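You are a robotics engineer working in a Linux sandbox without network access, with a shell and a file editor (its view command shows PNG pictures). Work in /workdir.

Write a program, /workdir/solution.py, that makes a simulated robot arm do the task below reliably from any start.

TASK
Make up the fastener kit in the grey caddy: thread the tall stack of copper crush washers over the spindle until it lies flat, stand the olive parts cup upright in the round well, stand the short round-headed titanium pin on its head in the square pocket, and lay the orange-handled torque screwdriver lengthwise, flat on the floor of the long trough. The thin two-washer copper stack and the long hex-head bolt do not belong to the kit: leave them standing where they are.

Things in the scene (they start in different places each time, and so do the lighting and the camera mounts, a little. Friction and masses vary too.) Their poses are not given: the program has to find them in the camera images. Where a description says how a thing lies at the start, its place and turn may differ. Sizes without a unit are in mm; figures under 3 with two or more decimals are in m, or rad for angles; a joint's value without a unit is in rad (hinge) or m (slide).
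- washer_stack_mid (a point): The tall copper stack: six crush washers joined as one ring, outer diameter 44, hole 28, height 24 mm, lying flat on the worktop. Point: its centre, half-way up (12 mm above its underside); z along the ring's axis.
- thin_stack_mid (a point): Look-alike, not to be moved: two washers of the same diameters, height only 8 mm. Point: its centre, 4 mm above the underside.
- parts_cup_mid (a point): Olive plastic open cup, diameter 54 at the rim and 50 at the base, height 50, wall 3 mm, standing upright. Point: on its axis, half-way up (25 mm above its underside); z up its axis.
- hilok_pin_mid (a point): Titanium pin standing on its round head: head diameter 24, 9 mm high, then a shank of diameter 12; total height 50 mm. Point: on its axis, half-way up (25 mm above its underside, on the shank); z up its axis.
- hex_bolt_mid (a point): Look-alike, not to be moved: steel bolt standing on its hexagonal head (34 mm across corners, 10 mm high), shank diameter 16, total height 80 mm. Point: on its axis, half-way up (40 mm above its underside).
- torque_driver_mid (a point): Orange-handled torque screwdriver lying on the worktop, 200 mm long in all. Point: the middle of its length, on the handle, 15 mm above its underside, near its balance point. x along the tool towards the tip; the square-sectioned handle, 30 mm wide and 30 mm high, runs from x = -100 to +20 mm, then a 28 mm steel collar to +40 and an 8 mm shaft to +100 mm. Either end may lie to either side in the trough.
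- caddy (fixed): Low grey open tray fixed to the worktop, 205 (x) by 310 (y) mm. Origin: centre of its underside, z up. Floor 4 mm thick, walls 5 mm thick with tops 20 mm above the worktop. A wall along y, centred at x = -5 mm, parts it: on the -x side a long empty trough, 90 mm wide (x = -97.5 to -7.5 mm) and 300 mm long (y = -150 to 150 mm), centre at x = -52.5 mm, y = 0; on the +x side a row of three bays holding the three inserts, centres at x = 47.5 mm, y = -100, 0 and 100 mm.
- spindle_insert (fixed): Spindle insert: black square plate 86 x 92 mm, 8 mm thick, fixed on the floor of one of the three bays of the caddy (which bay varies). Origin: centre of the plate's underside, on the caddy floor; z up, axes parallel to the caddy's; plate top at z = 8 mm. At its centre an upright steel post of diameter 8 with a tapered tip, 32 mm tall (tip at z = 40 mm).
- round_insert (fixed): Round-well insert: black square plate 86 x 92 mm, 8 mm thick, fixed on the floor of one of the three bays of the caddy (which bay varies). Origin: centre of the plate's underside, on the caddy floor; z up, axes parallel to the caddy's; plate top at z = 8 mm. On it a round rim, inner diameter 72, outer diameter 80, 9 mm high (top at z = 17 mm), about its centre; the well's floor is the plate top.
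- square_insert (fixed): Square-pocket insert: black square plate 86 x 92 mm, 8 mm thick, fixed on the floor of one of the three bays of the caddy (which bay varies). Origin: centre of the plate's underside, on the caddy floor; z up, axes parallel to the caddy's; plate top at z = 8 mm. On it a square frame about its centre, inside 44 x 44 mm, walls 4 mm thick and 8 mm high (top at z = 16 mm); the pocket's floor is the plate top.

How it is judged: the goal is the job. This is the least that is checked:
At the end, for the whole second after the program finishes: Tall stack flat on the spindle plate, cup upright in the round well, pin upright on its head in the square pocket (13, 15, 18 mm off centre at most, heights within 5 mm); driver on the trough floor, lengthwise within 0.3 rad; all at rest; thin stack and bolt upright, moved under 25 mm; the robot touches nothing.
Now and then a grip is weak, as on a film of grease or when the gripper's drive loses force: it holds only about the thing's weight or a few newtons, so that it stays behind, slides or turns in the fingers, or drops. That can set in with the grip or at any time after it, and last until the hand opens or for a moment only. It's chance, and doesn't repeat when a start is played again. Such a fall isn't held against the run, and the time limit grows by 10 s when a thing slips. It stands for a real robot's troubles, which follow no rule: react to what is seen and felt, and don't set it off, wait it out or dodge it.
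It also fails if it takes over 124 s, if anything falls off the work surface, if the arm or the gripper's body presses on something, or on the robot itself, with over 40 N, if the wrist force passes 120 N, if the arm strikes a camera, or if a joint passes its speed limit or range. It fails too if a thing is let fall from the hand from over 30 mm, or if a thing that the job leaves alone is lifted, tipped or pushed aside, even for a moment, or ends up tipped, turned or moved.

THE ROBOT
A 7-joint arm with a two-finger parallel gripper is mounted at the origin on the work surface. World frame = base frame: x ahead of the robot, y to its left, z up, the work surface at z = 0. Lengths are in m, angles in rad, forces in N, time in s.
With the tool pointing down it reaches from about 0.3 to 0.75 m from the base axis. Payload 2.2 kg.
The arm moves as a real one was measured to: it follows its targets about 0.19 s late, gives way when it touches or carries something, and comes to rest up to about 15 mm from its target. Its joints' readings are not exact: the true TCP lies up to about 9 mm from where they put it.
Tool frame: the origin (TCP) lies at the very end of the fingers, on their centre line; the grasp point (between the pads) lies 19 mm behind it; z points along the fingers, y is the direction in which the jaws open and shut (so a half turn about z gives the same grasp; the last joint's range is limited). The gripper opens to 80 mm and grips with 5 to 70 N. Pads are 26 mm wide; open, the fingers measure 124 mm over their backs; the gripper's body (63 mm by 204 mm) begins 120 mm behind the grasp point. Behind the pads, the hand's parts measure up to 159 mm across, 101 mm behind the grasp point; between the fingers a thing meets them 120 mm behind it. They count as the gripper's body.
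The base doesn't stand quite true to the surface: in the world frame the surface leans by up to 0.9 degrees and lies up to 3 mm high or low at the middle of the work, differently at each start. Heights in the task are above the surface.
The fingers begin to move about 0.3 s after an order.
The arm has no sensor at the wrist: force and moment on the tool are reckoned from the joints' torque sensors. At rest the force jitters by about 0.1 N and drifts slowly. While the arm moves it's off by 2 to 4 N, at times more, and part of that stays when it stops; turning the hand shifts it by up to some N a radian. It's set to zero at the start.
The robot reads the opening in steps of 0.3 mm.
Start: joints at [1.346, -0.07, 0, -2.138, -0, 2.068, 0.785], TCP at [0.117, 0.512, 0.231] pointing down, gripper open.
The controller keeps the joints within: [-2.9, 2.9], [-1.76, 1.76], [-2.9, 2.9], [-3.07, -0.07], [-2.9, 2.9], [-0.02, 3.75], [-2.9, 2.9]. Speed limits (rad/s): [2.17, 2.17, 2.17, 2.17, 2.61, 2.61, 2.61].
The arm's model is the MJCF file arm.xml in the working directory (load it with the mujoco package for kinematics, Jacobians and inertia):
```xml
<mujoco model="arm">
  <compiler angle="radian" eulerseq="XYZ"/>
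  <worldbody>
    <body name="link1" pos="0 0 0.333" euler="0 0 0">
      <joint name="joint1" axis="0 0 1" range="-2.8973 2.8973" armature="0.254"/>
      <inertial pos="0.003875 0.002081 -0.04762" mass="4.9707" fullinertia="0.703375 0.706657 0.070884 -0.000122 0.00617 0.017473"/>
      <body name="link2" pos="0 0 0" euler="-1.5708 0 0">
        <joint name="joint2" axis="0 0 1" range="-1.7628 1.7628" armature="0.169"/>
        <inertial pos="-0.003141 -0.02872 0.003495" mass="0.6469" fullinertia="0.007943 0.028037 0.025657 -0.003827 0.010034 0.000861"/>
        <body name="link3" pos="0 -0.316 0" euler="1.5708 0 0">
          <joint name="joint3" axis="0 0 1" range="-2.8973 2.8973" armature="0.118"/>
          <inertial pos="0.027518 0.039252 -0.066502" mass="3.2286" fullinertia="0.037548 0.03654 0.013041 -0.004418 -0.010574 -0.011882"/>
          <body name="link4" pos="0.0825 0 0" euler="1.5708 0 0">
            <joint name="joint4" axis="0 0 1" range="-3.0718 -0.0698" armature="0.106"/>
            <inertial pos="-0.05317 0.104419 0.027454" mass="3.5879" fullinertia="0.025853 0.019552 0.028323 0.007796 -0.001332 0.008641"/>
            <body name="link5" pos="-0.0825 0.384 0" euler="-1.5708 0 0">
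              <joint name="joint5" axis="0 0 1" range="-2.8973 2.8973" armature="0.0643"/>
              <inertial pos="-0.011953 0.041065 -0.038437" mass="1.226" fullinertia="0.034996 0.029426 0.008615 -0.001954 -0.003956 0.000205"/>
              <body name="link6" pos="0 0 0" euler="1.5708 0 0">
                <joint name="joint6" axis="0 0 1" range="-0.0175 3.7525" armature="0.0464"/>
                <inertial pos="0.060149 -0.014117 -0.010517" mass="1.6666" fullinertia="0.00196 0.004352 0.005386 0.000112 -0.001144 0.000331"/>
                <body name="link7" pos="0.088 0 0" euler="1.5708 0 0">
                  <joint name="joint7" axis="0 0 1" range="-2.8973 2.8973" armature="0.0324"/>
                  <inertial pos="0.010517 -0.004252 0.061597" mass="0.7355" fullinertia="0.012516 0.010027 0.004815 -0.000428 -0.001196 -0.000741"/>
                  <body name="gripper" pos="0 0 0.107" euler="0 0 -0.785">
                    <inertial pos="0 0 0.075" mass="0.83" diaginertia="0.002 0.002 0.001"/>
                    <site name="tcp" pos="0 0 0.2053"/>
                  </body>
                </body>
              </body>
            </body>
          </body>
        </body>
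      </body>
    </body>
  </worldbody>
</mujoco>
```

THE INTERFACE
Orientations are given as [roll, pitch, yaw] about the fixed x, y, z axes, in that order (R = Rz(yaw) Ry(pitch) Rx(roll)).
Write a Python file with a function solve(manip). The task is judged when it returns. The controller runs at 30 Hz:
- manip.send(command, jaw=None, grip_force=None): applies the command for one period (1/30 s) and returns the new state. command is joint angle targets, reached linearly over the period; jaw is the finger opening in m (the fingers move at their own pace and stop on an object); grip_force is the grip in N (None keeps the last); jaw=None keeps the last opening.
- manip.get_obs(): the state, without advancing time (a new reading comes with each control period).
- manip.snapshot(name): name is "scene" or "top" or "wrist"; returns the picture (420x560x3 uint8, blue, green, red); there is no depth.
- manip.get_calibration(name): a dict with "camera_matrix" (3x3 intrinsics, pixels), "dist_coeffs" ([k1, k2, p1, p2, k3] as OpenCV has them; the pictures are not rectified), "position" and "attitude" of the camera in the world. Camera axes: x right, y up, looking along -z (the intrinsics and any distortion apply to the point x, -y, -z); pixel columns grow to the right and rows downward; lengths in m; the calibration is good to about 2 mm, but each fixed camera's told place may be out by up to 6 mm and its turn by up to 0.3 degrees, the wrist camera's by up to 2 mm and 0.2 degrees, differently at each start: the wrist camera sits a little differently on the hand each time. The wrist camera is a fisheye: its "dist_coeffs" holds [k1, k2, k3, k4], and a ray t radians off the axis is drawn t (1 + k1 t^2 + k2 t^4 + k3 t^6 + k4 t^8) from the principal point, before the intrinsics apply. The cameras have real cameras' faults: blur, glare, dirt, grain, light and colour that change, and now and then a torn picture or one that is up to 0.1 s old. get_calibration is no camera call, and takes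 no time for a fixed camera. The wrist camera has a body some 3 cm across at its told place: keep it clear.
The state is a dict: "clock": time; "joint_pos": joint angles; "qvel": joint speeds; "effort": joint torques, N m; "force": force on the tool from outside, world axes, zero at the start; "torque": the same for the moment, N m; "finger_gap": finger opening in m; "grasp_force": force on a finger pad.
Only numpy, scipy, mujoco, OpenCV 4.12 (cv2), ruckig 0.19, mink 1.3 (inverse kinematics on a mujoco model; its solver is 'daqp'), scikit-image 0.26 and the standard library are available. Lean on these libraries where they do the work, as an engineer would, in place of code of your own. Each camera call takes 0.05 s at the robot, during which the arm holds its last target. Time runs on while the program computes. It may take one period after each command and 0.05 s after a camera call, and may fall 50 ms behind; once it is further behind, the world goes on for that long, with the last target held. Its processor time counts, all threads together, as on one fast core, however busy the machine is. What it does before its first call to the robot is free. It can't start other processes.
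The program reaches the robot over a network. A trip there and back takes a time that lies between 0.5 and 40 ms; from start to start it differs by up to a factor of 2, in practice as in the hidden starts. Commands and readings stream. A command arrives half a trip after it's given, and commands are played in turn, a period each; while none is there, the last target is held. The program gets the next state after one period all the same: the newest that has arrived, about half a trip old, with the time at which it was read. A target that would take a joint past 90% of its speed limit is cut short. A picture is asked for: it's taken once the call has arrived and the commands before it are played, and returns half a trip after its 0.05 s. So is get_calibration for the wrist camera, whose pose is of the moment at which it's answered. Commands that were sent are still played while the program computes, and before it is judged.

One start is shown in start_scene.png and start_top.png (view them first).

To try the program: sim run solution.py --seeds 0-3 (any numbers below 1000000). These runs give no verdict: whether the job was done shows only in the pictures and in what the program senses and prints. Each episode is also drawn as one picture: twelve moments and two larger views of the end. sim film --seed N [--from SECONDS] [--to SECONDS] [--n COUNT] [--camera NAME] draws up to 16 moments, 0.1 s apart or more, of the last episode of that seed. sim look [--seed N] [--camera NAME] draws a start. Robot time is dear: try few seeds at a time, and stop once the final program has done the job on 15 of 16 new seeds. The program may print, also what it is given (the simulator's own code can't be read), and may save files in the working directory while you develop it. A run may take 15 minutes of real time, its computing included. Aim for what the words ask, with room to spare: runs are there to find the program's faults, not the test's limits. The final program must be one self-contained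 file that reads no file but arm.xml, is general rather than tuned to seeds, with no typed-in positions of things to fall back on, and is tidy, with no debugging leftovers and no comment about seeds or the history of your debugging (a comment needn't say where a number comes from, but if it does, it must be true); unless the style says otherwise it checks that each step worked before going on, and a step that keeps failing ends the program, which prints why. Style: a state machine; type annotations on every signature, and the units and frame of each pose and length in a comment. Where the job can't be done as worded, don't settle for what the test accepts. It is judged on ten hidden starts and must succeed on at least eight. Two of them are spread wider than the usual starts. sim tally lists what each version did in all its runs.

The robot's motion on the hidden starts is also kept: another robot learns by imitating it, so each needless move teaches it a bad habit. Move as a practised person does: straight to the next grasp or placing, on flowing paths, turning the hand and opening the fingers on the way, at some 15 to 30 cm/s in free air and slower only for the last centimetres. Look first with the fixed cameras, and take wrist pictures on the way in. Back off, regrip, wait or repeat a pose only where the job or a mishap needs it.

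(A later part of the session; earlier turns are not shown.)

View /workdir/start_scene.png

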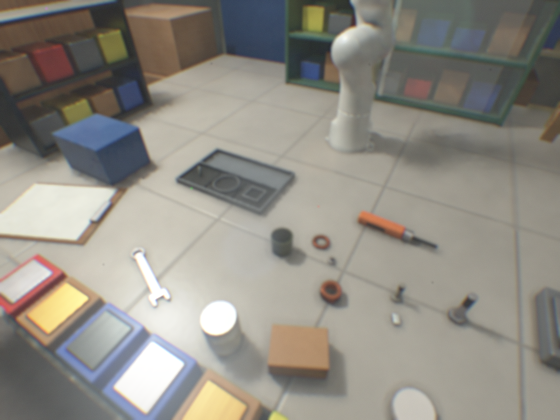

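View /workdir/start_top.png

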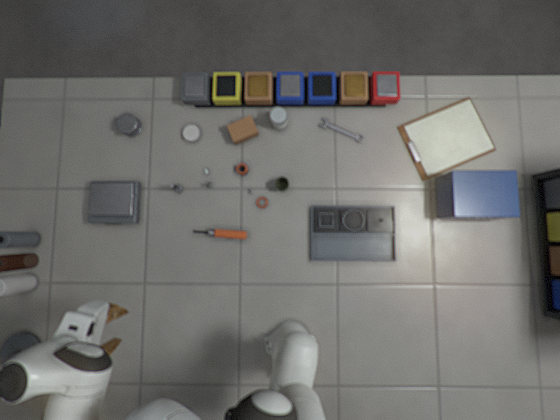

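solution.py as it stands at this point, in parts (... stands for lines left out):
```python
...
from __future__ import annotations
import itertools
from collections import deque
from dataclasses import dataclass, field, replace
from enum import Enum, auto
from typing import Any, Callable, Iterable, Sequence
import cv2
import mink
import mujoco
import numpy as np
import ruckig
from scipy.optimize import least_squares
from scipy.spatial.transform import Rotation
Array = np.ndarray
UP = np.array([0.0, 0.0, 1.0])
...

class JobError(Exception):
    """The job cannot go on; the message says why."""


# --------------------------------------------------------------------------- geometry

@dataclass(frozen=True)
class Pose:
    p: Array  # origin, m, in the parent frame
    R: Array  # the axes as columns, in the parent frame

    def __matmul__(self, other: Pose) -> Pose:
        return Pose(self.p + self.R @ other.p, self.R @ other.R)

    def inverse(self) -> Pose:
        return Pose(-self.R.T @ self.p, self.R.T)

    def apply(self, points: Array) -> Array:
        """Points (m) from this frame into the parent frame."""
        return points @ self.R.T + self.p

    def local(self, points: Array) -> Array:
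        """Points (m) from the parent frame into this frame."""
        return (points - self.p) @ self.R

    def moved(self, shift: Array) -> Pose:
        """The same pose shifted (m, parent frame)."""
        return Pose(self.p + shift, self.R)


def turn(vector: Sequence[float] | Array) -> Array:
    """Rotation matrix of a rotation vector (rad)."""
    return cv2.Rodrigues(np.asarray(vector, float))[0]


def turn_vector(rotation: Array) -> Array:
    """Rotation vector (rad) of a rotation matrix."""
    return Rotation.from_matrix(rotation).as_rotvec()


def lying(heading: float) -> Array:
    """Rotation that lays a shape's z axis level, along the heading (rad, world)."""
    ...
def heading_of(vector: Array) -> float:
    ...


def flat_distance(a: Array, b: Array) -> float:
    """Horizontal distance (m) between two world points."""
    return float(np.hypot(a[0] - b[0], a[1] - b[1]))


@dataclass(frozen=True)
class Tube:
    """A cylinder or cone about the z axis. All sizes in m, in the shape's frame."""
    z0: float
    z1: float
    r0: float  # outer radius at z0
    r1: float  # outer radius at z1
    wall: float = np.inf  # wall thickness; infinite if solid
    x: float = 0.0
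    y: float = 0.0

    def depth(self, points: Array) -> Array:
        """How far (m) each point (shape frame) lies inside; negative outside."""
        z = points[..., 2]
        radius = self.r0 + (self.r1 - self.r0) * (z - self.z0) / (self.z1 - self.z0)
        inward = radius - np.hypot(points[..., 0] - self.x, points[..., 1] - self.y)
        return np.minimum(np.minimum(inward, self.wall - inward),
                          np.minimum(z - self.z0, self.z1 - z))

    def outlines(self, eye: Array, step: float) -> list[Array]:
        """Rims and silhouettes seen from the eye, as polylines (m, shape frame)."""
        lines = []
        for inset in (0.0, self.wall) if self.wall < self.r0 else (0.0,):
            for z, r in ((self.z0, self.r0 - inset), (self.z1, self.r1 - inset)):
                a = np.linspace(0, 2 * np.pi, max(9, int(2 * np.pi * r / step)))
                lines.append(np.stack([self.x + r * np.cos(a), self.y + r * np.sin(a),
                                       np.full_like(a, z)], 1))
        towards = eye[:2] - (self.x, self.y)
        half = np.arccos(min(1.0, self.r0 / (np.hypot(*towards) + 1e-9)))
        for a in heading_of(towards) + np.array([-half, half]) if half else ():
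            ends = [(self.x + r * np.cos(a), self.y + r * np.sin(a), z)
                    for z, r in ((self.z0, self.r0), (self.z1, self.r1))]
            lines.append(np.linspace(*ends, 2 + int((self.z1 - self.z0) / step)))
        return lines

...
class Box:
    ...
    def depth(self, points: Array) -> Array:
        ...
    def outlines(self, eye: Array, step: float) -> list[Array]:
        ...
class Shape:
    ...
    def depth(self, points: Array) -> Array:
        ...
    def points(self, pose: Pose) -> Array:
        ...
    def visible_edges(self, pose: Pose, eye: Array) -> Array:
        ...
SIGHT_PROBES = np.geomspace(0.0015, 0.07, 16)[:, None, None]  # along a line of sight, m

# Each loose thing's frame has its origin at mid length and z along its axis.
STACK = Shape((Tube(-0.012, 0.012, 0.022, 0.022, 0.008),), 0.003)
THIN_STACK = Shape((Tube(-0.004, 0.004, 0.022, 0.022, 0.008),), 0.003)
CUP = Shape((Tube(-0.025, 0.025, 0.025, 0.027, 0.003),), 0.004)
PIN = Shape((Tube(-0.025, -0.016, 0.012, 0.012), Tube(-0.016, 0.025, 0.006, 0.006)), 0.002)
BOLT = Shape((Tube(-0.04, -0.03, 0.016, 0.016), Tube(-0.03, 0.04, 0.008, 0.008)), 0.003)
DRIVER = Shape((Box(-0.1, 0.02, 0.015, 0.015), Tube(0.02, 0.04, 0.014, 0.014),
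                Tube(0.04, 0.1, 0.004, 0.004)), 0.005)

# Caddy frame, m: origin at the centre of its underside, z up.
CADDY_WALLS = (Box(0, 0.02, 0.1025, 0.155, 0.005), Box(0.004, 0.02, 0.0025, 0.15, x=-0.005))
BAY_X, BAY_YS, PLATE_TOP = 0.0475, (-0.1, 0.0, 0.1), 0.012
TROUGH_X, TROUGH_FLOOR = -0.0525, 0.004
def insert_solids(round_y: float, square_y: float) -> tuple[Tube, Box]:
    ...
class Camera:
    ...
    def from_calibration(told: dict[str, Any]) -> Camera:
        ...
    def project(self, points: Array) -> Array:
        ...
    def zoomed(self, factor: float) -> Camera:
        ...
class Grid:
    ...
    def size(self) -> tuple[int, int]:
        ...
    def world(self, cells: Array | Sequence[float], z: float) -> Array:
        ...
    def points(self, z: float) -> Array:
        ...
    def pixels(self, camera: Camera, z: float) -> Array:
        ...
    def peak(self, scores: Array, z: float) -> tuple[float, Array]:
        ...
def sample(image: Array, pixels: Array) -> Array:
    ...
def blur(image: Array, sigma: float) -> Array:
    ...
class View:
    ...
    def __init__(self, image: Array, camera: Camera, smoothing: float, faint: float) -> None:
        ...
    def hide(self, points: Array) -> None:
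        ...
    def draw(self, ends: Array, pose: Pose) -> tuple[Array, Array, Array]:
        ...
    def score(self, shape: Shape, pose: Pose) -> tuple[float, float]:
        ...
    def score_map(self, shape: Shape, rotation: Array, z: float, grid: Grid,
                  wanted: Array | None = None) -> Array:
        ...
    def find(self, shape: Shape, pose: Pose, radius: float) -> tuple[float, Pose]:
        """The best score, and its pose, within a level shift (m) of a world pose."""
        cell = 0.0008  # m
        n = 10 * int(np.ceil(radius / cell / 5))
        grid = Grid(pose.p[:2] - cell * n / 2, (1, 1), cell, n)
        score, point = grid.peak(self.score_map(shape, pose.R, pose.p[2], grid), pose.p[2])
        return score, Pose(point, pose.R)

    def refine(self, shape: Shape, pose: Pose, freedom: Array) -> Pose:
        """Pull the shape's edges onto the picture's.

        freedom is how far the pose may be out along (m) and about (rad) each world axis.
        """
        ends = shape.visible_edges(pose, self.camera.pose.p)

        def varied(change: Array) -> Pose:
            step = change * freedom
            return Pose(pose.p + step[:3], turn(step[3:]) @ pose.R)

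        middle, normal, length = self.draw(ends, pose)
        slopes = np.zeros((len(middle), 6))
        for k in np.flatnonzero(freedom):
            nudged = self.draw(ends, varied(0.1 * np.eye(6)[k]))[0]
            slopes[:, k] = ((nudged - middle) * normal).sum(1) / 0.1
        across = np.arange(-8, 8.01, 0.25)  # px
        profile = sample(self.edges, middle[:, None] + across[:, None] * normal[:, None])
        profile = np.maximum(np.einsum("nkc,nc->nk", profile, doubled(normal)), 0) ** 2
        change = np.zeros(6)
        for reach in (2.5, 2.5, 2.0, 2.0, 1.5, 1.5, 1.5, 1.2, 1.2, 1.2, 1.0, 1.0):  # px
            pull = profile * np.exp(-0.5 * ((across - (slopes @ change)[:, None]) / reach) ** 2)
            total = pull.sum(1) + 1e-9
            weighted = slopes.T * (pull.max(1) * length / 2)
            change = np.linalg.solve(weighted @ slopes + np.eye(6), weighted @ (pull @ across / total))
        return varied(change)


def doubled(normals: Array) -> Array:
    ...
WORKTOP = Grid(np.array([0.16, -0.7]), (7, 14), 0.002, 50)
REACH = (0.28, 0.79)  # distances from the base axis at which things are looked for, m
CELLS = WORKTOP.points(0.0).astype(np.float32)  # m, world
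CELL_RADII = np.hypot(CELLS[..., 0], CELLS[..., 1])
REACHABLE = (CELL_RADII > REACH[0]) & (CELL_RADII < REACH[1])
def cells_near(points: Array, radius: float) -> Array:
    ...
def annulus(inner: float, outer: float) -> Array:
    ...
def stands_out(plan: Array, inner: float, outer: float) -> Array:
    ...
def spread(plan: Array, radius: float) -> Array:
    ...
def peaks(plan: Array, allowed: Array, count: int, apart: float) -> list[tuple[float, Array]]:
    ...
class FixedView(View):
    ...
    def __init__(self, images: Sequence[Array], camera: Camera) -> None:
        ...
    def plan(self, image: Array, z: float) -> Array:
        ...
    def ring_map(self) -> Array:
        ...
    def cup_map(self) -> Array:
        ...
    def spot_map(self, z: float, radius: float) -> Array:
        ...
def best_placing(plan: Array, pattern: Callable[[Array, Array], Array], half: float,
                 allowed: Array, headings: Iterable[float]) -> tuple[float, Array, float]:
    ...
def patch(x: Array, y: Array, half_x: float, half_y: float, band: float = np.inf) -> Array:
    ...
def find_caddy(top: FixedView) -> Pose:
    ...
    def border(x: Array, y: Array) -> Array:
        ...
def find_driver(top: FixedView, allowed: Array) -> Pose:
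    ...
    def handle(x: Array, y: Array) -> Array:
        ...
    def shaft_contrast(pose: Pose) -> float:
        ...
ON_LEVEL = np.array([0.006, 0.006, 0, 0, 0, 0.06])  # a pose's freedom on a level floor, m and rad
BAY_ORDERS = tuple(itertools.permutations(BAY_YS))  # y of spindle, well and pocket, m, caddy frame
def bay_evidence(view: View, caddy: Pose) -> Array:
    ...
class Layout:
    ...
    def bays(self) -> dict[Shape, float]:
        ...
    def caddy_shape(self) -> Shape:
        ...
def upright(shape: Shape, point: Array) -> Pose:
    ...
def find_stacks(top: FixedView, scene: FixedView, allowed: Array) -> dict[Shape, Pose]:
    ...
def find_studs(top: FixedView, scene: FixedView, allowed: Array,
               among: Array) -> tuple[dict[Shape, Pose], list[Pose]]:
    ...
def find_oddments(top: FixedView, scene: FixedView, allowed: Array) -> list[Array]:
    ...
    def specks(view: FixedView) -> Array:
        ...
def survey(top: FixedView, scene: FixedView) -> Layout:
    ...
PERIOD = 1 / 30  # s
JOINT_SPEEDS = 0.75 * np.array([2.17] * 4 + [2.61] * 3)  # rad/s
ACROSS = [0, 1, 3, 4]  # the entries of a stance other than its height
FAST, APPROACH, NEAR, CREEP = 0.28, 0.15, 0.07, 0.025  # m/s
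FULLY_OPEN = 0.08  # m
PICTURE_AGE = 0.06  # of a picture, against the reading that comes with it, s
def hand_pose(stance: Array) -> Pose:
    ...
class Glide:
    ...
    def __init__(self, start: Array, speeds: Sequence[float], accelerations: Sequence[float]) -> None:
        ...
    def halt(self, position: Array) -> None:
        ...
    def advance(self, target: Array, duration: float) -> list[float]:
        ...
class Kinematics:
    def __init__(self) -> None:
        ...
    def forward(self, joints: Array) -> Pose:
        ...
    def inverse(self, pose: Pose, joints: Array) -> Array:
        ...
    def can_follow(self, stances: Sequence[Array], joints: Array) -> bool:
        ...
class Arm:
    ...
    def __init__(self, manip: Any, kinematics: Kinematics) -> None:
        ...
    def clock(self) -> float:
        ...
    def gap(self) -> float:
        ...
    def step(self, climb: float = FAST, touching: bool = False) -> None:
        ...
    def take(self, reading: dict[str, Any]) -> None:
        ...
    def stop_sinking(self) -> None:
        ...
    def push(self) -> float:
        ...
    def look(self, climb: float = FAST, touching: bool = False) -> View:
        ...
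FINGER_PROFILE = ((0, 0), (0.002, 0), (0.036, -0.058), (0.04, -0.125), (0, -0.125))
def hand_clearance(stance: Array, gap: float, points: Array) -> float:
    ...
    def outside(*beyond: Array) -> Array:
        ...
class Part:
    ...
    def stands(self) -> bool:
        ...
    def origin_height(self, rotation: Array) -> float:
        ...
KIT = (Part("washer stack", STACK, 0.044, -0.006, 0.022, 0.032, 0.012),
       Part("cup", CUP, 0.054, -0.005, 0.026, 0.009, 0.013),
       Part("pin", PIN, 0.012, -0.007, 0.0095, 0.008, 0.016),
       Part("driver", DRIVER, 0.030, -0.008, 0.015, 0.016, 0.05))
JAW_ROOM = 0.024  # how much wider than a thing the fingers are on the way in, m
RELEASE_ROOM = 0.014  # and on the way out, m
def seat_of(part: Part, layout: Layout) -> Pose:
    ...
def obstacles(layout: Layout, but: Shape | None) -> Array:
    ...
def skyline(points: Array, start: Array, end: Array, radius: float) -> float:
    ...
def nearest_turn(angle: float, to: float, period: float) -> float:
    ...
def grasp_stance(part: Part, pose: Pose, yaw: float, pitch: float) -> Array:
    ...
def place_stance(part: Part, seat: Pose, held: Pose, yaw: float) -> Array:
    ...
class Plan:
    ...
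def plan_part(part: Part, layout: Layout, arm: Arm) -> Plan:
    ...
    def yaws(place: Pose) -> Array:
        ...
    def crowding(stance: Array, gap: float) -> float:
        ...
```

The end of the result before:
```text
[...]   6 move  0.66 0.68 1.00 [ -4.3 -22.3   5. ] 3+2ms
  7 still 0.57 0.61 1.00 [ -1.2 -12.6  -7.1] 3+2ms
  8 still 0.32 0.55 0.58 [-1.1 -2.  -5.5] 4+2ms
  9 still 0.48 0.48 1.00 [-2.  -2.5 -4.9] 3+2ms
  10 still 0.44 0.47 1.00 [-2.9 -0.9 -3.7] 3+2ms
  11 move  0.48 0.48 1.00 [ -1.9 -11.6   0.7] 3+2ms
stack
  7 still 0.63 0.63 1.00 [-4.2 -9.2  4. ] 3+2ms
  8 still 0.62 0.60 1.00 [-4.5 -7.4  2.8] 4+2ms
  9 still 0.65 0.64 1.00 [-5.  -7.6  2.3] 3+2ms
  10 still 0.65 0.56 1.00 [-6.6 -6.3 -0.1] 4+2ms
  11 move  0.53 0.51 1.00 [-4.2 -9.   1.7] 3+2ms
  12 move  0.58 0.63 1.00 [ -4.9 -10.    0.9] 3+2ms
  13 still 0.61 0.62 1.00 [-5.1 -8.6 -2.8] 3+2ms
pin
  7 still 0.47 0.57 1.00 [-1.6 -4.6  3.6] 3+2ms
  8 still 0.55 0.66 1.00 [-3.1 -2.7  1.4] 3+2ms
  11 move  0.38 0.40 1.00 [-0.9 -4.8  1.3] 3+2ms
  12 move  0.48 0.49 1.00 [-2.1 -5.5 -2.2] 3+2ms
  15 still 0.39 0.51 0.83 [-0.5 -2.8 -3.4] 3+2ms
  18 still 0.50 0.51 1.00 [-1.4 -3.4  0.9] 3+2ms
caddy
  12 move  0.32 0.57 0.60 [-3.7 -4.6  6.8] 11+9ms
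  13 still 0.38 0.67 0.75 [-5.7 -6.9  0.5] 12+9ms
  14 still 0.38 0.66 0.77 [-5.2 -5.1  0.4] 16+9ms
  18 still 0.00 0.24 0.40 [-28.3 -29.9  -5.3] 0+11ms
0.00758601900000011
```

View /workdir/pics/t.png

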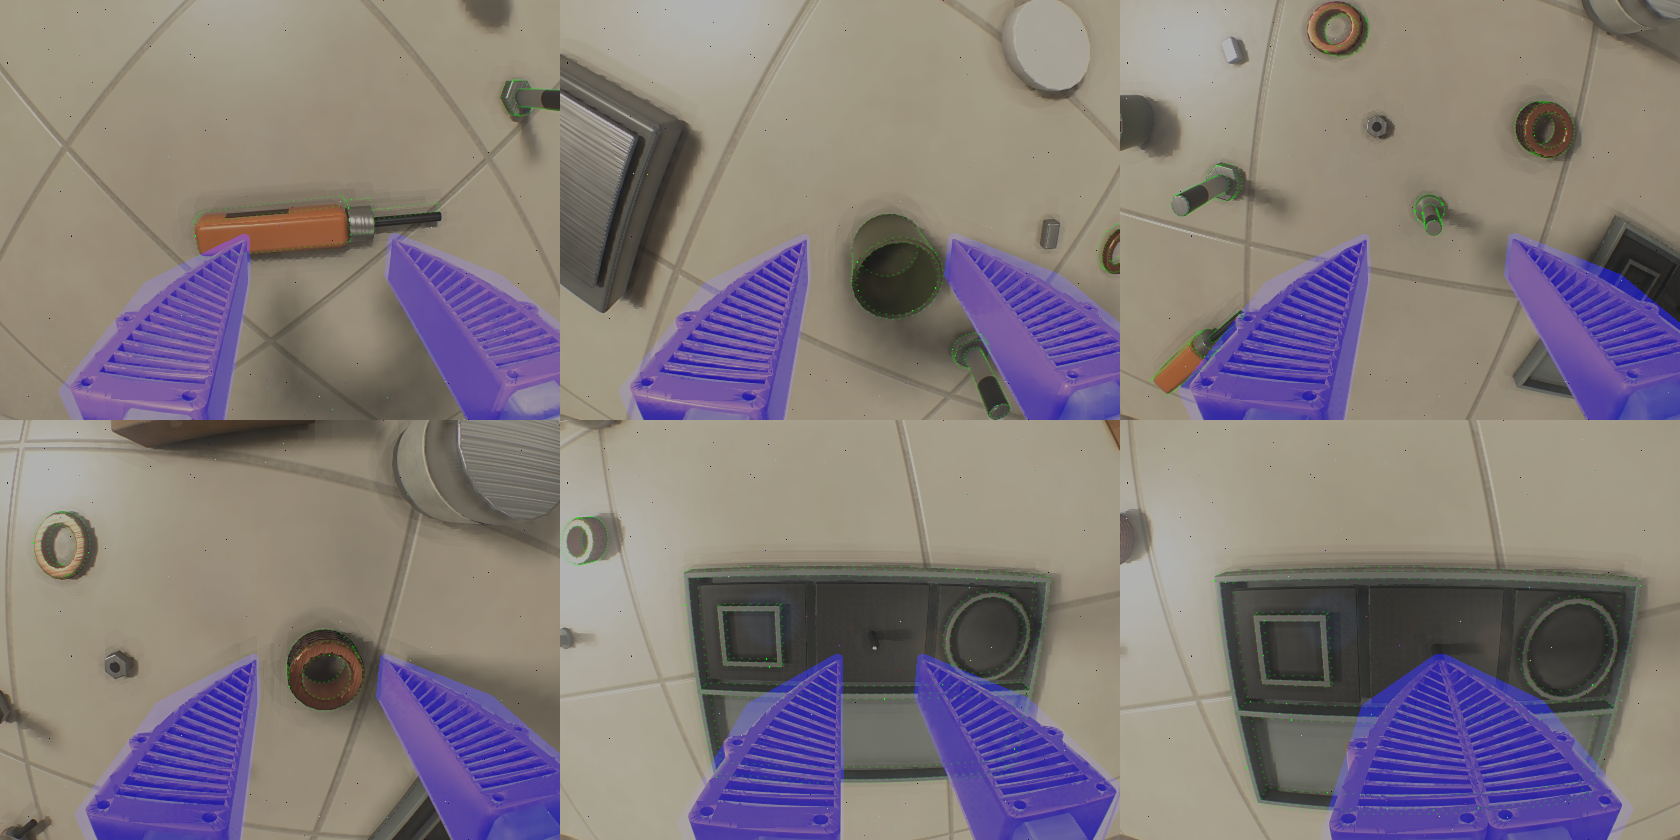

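```bash
cd /workdir; python - <<'E'
s=open('src/b_geom.py').read()
s=s.replace('''@dataclass(frozen=True)
class Shape:
    solids: tuple[Tube | Box, ...]''','''@dataclass(frozen=True)
class Bar:
    """A square bar with rounded corners, along the z axis. Sizes in m, in the shape's frame."""
    z0: float
    z1: float
    half: float  # half its width
    corner: float  # radius

    def depth(self, points: Array) -> Array:
        """How far (m) each point (shape frame) lies inside; negative outside."""
        beyond = np.maximum(np.abs(points[..., :2]) - (self.half - self.corner), 0)
        return np.minimum(self.corner - np.linalg.norm(beyond, axis=-1),
                          np.minimum(points[..., 2] - self.z0, self.z1 - points[..., 2]))

    def outlines(self, eye: Array, step: float) -> list[Array]:
        """End faces and silhouettes seen from the eye, as polylines (m, shape frame)."""
        flat = self.half - self.corner
        side = np.array([-eye[1], eye[0]]) / np.hypot(eye[0], eye[1])
        side = flat * np.sign(side) + self.corner * side
        lines = [np.linspace((*xy, self.z0), (*xy, self.z1), int((self.z1 - self.z0) / step))
                 for xy in (side, -side)]
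        for z, quarter in itertools.product((self.z0, self.z1), range(4)):
            rim = np.linspace((self.half, -flat, z), (self.half, flat, z), 5)
            lines.append(rim @ turn(UP * quarter * np.pi / 2))
        return lines


@dataclass(frozen=True)
class Shape:
    solids: tuple[Tube | Box | Bar, ...]''').replace("Box(-0.1, 0.02, 0.015, 0.015)","Bar(-0.1, 0.02, 0.015, 0.005)")
open('src/b_geom.py','w').write(s)
s=open('src/c_vis.py').read()
s=s.replace("freedom: Array) -> Pose:","freedom: Array, axes: Array = np.eye(3)) -> Pose:").replace("about (rad) each world axis.","about (rad) each of the axes.")
s=s.replace("Pose(pose.p + step[:3], turn(step[3:]) @ pose.R)","Pose(pose.p + axes @ step[:3], turn(axes @ step[3:]) @ pose.R)")
open('src/c_vis.py','w').write(s)
E
cat > src/h_track.py <<'E'
# --------------------------------------------------------------------------- wrist camera

SEEN = 0.3  # the edge score from which a thing counts as found


class Tracker:
    """The world pose (m) of a thing at rest, brought up to date from wrist pictures.

    The middle one of the last three sightings is used, so a torn or stale picture does no harm.
    """

    def __init__(self, pose: Pose) -> None:
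        self.pose = pose
        self.sightings: list[Pose] = []
        self.misses = 0

    def update(self, view: View, shape: Shape) -> bool:
        """Look for the shape near its pose; tells whether it was found."""
        freedom = np.array([0.006, 0.006, 0.003 if shape is PIN else 0.006, 0, 0, 0.04])
        fit = view.find(shape, self.pose, 0.014 if self.sure else 0.028)[1]
        fit = view.refine(shape, view.refine(shape, fit, freedom), freedom)
        score, share = view.score(shape, fit)
        if score < SEEN or share < 0.3:
            self.misses += 1
            return False
        self.sightings.append(fit)
        latest = (self.sightings + [fit] if len(self.sightings) < 3 else self.sightings)[-3:]
        twist = np.median([turn_vector(pose.R @ fit.R.T) for pose in latest], axis=0)
        self.pose = Pose(np.median([pose.p for pose in latest], axis=0), turn(twist) @ fit.R)
        return True

    @property
    def sure(self) -> bool:
        """Whether two recent sightings bear the pose out."""
        return sum(flat_distance(pose.p, self.pose.p) < 0.004 and abs(pose.p[2] - self.pose.p[2]) < 0.006
                   for pose in self.sightings[-3:]) >= 2


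def pose_in_hand(view: View, hand: Pose, part: Part, held: Pose) -> Pose:
    """The part's pose in the tool frame (m), given the last one and the hand's world pose."""
    fit = view.refine(part.shape, hand @ held, np.array([0.004, 0.002, 0.002, 0, 0.05, 0]), hand.R)
    view.score(part.shape, fit)
    return hand.inverse() @ fit


E
cat > src/i_job.py <<'E'
# --------------------------------------------------------------------------- the job

class Arch:
    """Steers the hand up, across and down to a stance, over whatever stands in between."""

    def __init__(self, arm: Arm, end: Array, points: Array, reach: float, hang: float, least: float) -> None:
        """Lengths in m: the hand and its load extend `reach` about the TCP and `hang` below it;
        `points` (world) are to be cleared, and the TCP crosses at world height `least` or more."""
        self.arm = arm
        start = arm.stance
        self.leave = max(skyline(points, start, start, reach + 0.02) + hang + 0.006, start[2] + 0.012)
        self.enter = skyline(points, end, end, reach + 0.02) + hang + 0.006
        self.top = max(skyline(points, start, end, reach + 0.04) + hang + 0.03, least)
        self.crossing = start[2] > self.top - 0.02
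        self.sinking = False

    def steer(self, end: Array, floor: float, landing: float) -> float:
        """Set the arm's goal for the end stance, but no lower than the floor (m, world).

        Returns the speed (m/s) for changing height, which falls to `landing` at the end.
        """
        arm = self.arm
        height = arm.stance[2]
        under_way = np.abs(arm.goal - end)[ACROSS].max() < 0.05
        if self.crossing and under_way:
            self.sinking |= arm.across.remaining < 0.3 + (min(height, self.top) - self.enter) / APPROACH
        self.crossing |= height >= self.leave
        if self.crossing:
            arm.goal[ACROSS] = end[ACROSS]
        arm.goal[2] = max(end[2], floor) if self.sinking else self.top
        if arm.goal[2] > height:
            return FAST
        return float(np.clip(landing + 4 * (height - end[2] - 0.008), landing, APPROACH))


class State(Enum):
    SURVEY = auto()  # map the worktop with the fixed cameras
    CHOOSE = auto()  # pick the next part and the hand's turns
    REACH = auto()  # go down around it, guided by the wrist camera
    GRIP = auto()
    CARRY = auto()  # to its seat, until it touches down
    RELEASE = auto()
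    CHECK = auto()  # see, while rising, that it is seated
    SEARCH = auto()  # find a part that is not where it should be
    FINISH = auto()
    DONE = auto()


class Job:
    """The state machine. Each state's method does its step and returns the next state."""

    def __init__(self, manip: Any) -> None:
        self.manip = manip
        self.arm = Arm(manip, Kinematics())
        self.to_do = list(KIT)
        self.failures = dict.fromkeys(KIT, 0)
        self.layout: Layout
        self.plan: Plan
        self.held: Pose  # of the part in the tool frame, m

    def run(self) -> None:
        steps = {State.SURVEY: self.survey, State.CHOOSE: self.choose, State.REACH: self.reach,
                 State.GRIP: self.grip, State.CARRY: self.carry, State.RELEASE: self.release,
                 State.CHECK: self.check, State.SEARCH: self.search, State.FINISH: self.finish}
        state = State.SURVEY
        while state is not State.DONE:
            state = steps[state]()

    @property
    def part(self) -> Part:
        return self.plan.part

    def mishap(self, what: str, then: State) -> State:
        """Note a failed step; one that keeps failing ends the job."""
        print(f"{self.arm.clock:.1f} s: the {self.part.name} {what}")
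        self.failures[self.part] += 1
        if self.failures[self.part] > 5:
            raise JobError(f"the {self.part.name} keeps failing; last, it {what}")
        return then

    def fixed_view(self, name: str, count: int) -> FixedView:
        return FixedView([self.manip.snapshot(name) for _ in range(count)],
                         Camera.from_calibration(self.manip.get_calibration(name)))

    def survey(self) -> State:
        self.layout = survey(self.fixed_view("top", 3), self.fixed_view("scene", 1))
        return State.CHOOSE

    def choose(self) -> State:
        if not self.to_do:
            return State.FINISH
        self.plan = min((plan_part(part, self.layout, self.arm) for part in self.to_do),
                        key=lambda plan: plan.cost + 0.5 * (plan.part.shape is PIN)
                        + flat_distance(self.layout.poses[plan.part.shape].p, self.arm.hand.p))
        return State.REACH

    def reach(self) -> State:
        arm, part, plan = self.arm, self.part, self.plan
        tracker = Tracker(self.layout.poses[part.shape])
        rise = part.origin_height(tracker.pose.R) + 0.012  # from its origin to clear above it, m
        stance = grasp_stance(part, tracker.pose, plan.grasp_yaw, plan.grasp_pitch)
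        arch = Arch(arm, stance, obstacles(self.layout, None), 0.07, 0.0, tracker.pose.p[2] + rise + 0.06)
        next_look, deadline = arm.clock, arm.clock + 10.0
        while arm.clock < deadline:
            off = flat_distance(arm.hand.p, stance)
            lined_up = tracker.sure and off < 0.007 and abs(arm.expected[3] - stance[3]) < 0.1
            hover = tracker.pose.p[2] + rise
            climb = arch.steer(stance, -1.0 if lined_up else min(hover, arm.stance[2]), NEAR)
            if arch.crossing:
                arm.jaw = min(part.width + JAW_ROOM, FULLY_OPEN)
            above = arm.hand.p[2] - stance[2]
            if arch.sinking and arm.hand.p[2] < hover and arm.push() > 6.0:
                arm.stop_sinking()
                if above > 0.01:
                    return self.mishap("could not be reached: the fingers met something", State.SEARCH)
                arm.goal[2] += 0.003
                return State.GRIP
            if lined_up and off < 0.003 and arm.stance[2] < stance[2] + 0.002:
                return State.GRIP
            if arch.sinking and off < 0.07 and above > 0.02 and arm.clock >= next_look:
                tracker.update(arm.look(climb), part.shape)
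                if tracker.misses >= 5 and not tracker.sure:
                    return self.mishap("is not where it was thought to be", State.SEARCH)
                self.layout.poses[part.shape] = tracker.pose
                stance = grasp_stance(part, tracker.pose, plan.grasp_yaw, plan.grasp_pitch)
                next_look = arm.clock + (0.22 if tracker.sure else 0.12)
            else:
                arm.step(climb)
        return self.mishap("could not be lined up with", State.SEARCH)

    def grip(self) -> State:
        arm, part = self.arm, self.part
        arm.jaw = 0.0
        deadline = arm.clock + 2.0
        while arm.clock < deadline and arm.gap > part.width - 0.006:
            pressing = arm.reading["grasp_force"] > 0.3
            arm.step(NEAR, touching=pressing)
            if pressing and arm.gap < part.width + 0.004 and arm.readings[-3]["finger_gap"] - arm.gap < 5e-4:
                held = arm.hand.inverse() @ self.layout.poses[part.shape]
                self.held = Pose(held.p * (1, 0, 1), held.R)
                return State.CARRY
        return self.mishap(f"was not gripped: the fingers closed to {1000 * arm.gap:.0f} mm", State.SEARCH)

    def carry(self) -> State:
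        arm, part, layout = self.arm, self.part, self.layout
        tracker = Tracker(layout.caddy)
        stance = place_stance(part, seat_of(part, layout), self.held, self.plan.place_yaw)
        hang = arm.hand.p[2] - part.shape.points(arm.hand @ self.held)[:, 2].min()
        arch = Arch(arm, stance, obstacles(layout, part.shape), 0.06 if part.stands else 0.105, hang,
                    stance[2] + part.fence + 0.045)
        next_look, deadline = arm.clock, arm.clock + 12.0
        while arm.clock < deadline:
            if arm.gap < part.width - 0.006:
                layout.poses[part.shape] = arm.hand @ self.held
                return self.mishap("slipped from the fingers", State.SEARCH)
            off, above = flat_distance(arm.hand.p, stance), arm.hand.p[2] - stance[2]
            lined_up = tracker.sure and off < 0.006 and abs(arm.expected[3] - stance[3]) < 0.06
            floor = -1.0 if lined_up else min(stance[2] + part.fence + 0.01, arm.stance[2])
            climb = arch.steer(stance, floor, CREEP)
            if arch.sinking and lined_up:
                arm.goal[2] -= 0.02
            if arch.sinking and above < part.fence + 0.02 and arm.push() > 4.0:
                arm.stop_sinking()
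                layout.poses[part.shape] = arm.hand @ self.held
                return State.RELEASE
            if arch.sinking and off < 0.07 and above > 0.015 and arm.clock >= next_look:
                view = arm.look(climb)
                hand = view.camera.pose @ arm.mount.inverse()
                self.held = pose_in_hand(view, hand, part, self.held)
                view.hide(part.shape.points(hand @ self.held))
                if tracker.update(view, layout.caddy_shape):
                    layout.caddy = tracker.pose
                stance = place_stance(part, seat_of(part, layout), self.held, self.plan.place_yaw)
                stance[4] = 0
                next_look = arm.clock + (0.22 if tracker.sure else 0.12)
            else:
                arm.step(climb)
        return self.mishap("could not be set down", State.RELEASE)

    def release(self) -> State:
        arm = self.arm
        gripped = arm.gap
        arm.jaw = min(gripped + RELEASE_ROOM, FULLY_OPEN)
        deadline = arm.clock + 1.5
        while arm.gap < gripped + 0.002:
            if arm.clock > deadline:
                raise JobError("the fingers do not open")
            arm.step(NEAR, touching=True)
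        return State.CHECK

    def check(self) -> State:
        arm, part = self.arm, self.part
        start = arm.hand.p[2]
        arm.goal[2] = start + 0.08
        while arm.hand.p[2] < start + 0.002:
            arm.step()
        tracker = Tracker(self.layout.poses[part.shape])
        tracker.update(arm.look(), part.shape)
        self.to_do.remove(part)
        return State.CHOOSE

    def search(self) -> State:
        arm = self.arm
        arm.goal = arm.stance.copy()
        arm.goal[2] = 0.16
        arm.goal[:2] = self.layout.poses[self.part.shape].p[:2]
        arm.jaw = FULLY_OPEN
        for _ in range(45):
            arm.step()
        arm.look()
        self.to_do.remove(self.part)
        return State.CHOOSE

    def finish(self) -> State:
        while self.arm.hand.p[2] < self.arm.goal[2] - 0.01:
            self.arm.step()
        return State.DONE


def solve(manip: Any) -> None:
    try:
        Job(manip).run()
        print("The kit is complete.")
    except JobError as error:
        print(f"Stopped: {error}.")
E
cat > rec_tail.py <<'E'


# ---- development recorder
import pickle as _pk, traceback as _tb
_LOG=dict(steps=[],pics=[],ev=[],fits=[],cal={})
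_solve=solve
_NM={STACK:'stack',THIN_STACK:'thin',CUP:'cup',PIN:'pin',BOLT:'bolt',DRIVER:'driver'}
_J=[None]
class _M:
    def __init__(s,m): s.m=m
    def get_obs(s): return s.m.get_obs()
    def get_calibration(s,n): _LOG['cal'].setdefault(n,(s.m.get_calibration(n),s.m.get_obs())); return _LOG['cal'][n][0]
    def snapshot(s,n):
        im=s.m.snapshot(n); _LOG['pics'].append((n,im,s.m.get_obs())); return im
    def send(s,c,jaw=None,grip_force=None):
        jaw,grip_force=_fault(_J[0],jaw,grip_force)
        o=s.m.send(c,jaw=jaw,grip_force=grip_force); a=_J[0].arm
        _LOG['steps'].append((np.array(c),jaw,o,a.stance.copy(),a.expected.copy(),a.goal.copy(),a.trim.copy())); return o
def _fault(j,jaw,f): return jaw,f
def _wrap(name):
    f=getattr(Job,name)
    def g(self):
        _J[0]=self; self._state=name
        _LOG['ev'].append((self.manip.get_obs()['clock'],name,self.plan.part.name if hasattr(self,'plan') else '',{_NM[k]:(v.p,v.R) for k,v in self.layout.poses.items()}|{'caddy':(self.layout.caddy.p,self.layout.caddy.R),'votes':self.layout.bay_votes.copy()} if hasattr(self,'layout') else None)); return f(self)
    setattr(Job,name,g)
for _s in State:
    if _s is not State.DONE: _wrap(_s.name.lower())
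_sc=View.score
def _score(self,shape,pose):
    r=_sc(self,shape,pose)
    if not isinstance(self,FixedView) and (shape in _NM or len(shape.solids)>3): _LOG['fits'].append((len(_LOG['pics'])-1,_NM.get(shape,'caddy'),pose.p,pose.R,r,self.camera.pose.p,self.camera.pose.R,_J[0]._state))
    return r
View.score=_score
def solve(manip):
    try: _solve(_M(manip))
    except Exception: print(_tb.format_exc())
    finally:
        k=int(abs(_LOG['cal']['top'][0]['position'][0]*1e7)); print('KEY',k); _pk.dump(_LOG,open(f'data/k{k}.pkl','wb'))
E
cat > go.sh <<'E'
#!/bin/bash
cd /workdir; cat src/*.py > solution.py; cat solution.py rec_tail.py $2 > rec.py
sim run rec.py --seeds $1 | tee /tmp/out.txt | grep -v -e KEY -e printed: | sed 's/(forces smoothed.*limit)//'
cat /tmp/out.txt >> data/all_runs.txt
awk '/^seed [0-9]+:/{s=$2+0} /KEY/{system("mv data/k"$2".pkl data/r"s".pkl")}' /tmp/out.txt
E
chmod +x go.sh; time ./go.sh 2-3
```

```text
seed 2: ran (39.5 s, 0.92 s of it while the program computed)
  peaks : {'wrist_N': 21.45, 'joint_speed': 0.53}
    The kit is complete.
seed 3: ran (44.31 s, 1.09 s of it while the program computed)
  peaks : {'wrist_N': 14.81, 'joint_speed': 0.39}
    24.6 s: the pin could not be set down
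    The kit is complete.
seed 2 drawn, picture: /workdir/pics/film_21_2.png
seed 3 drawn, picture: /workdir/pics/film_21_3.png
2 run

real	1m23.611s
user	0m0.066s
sys	0m0.011s
```

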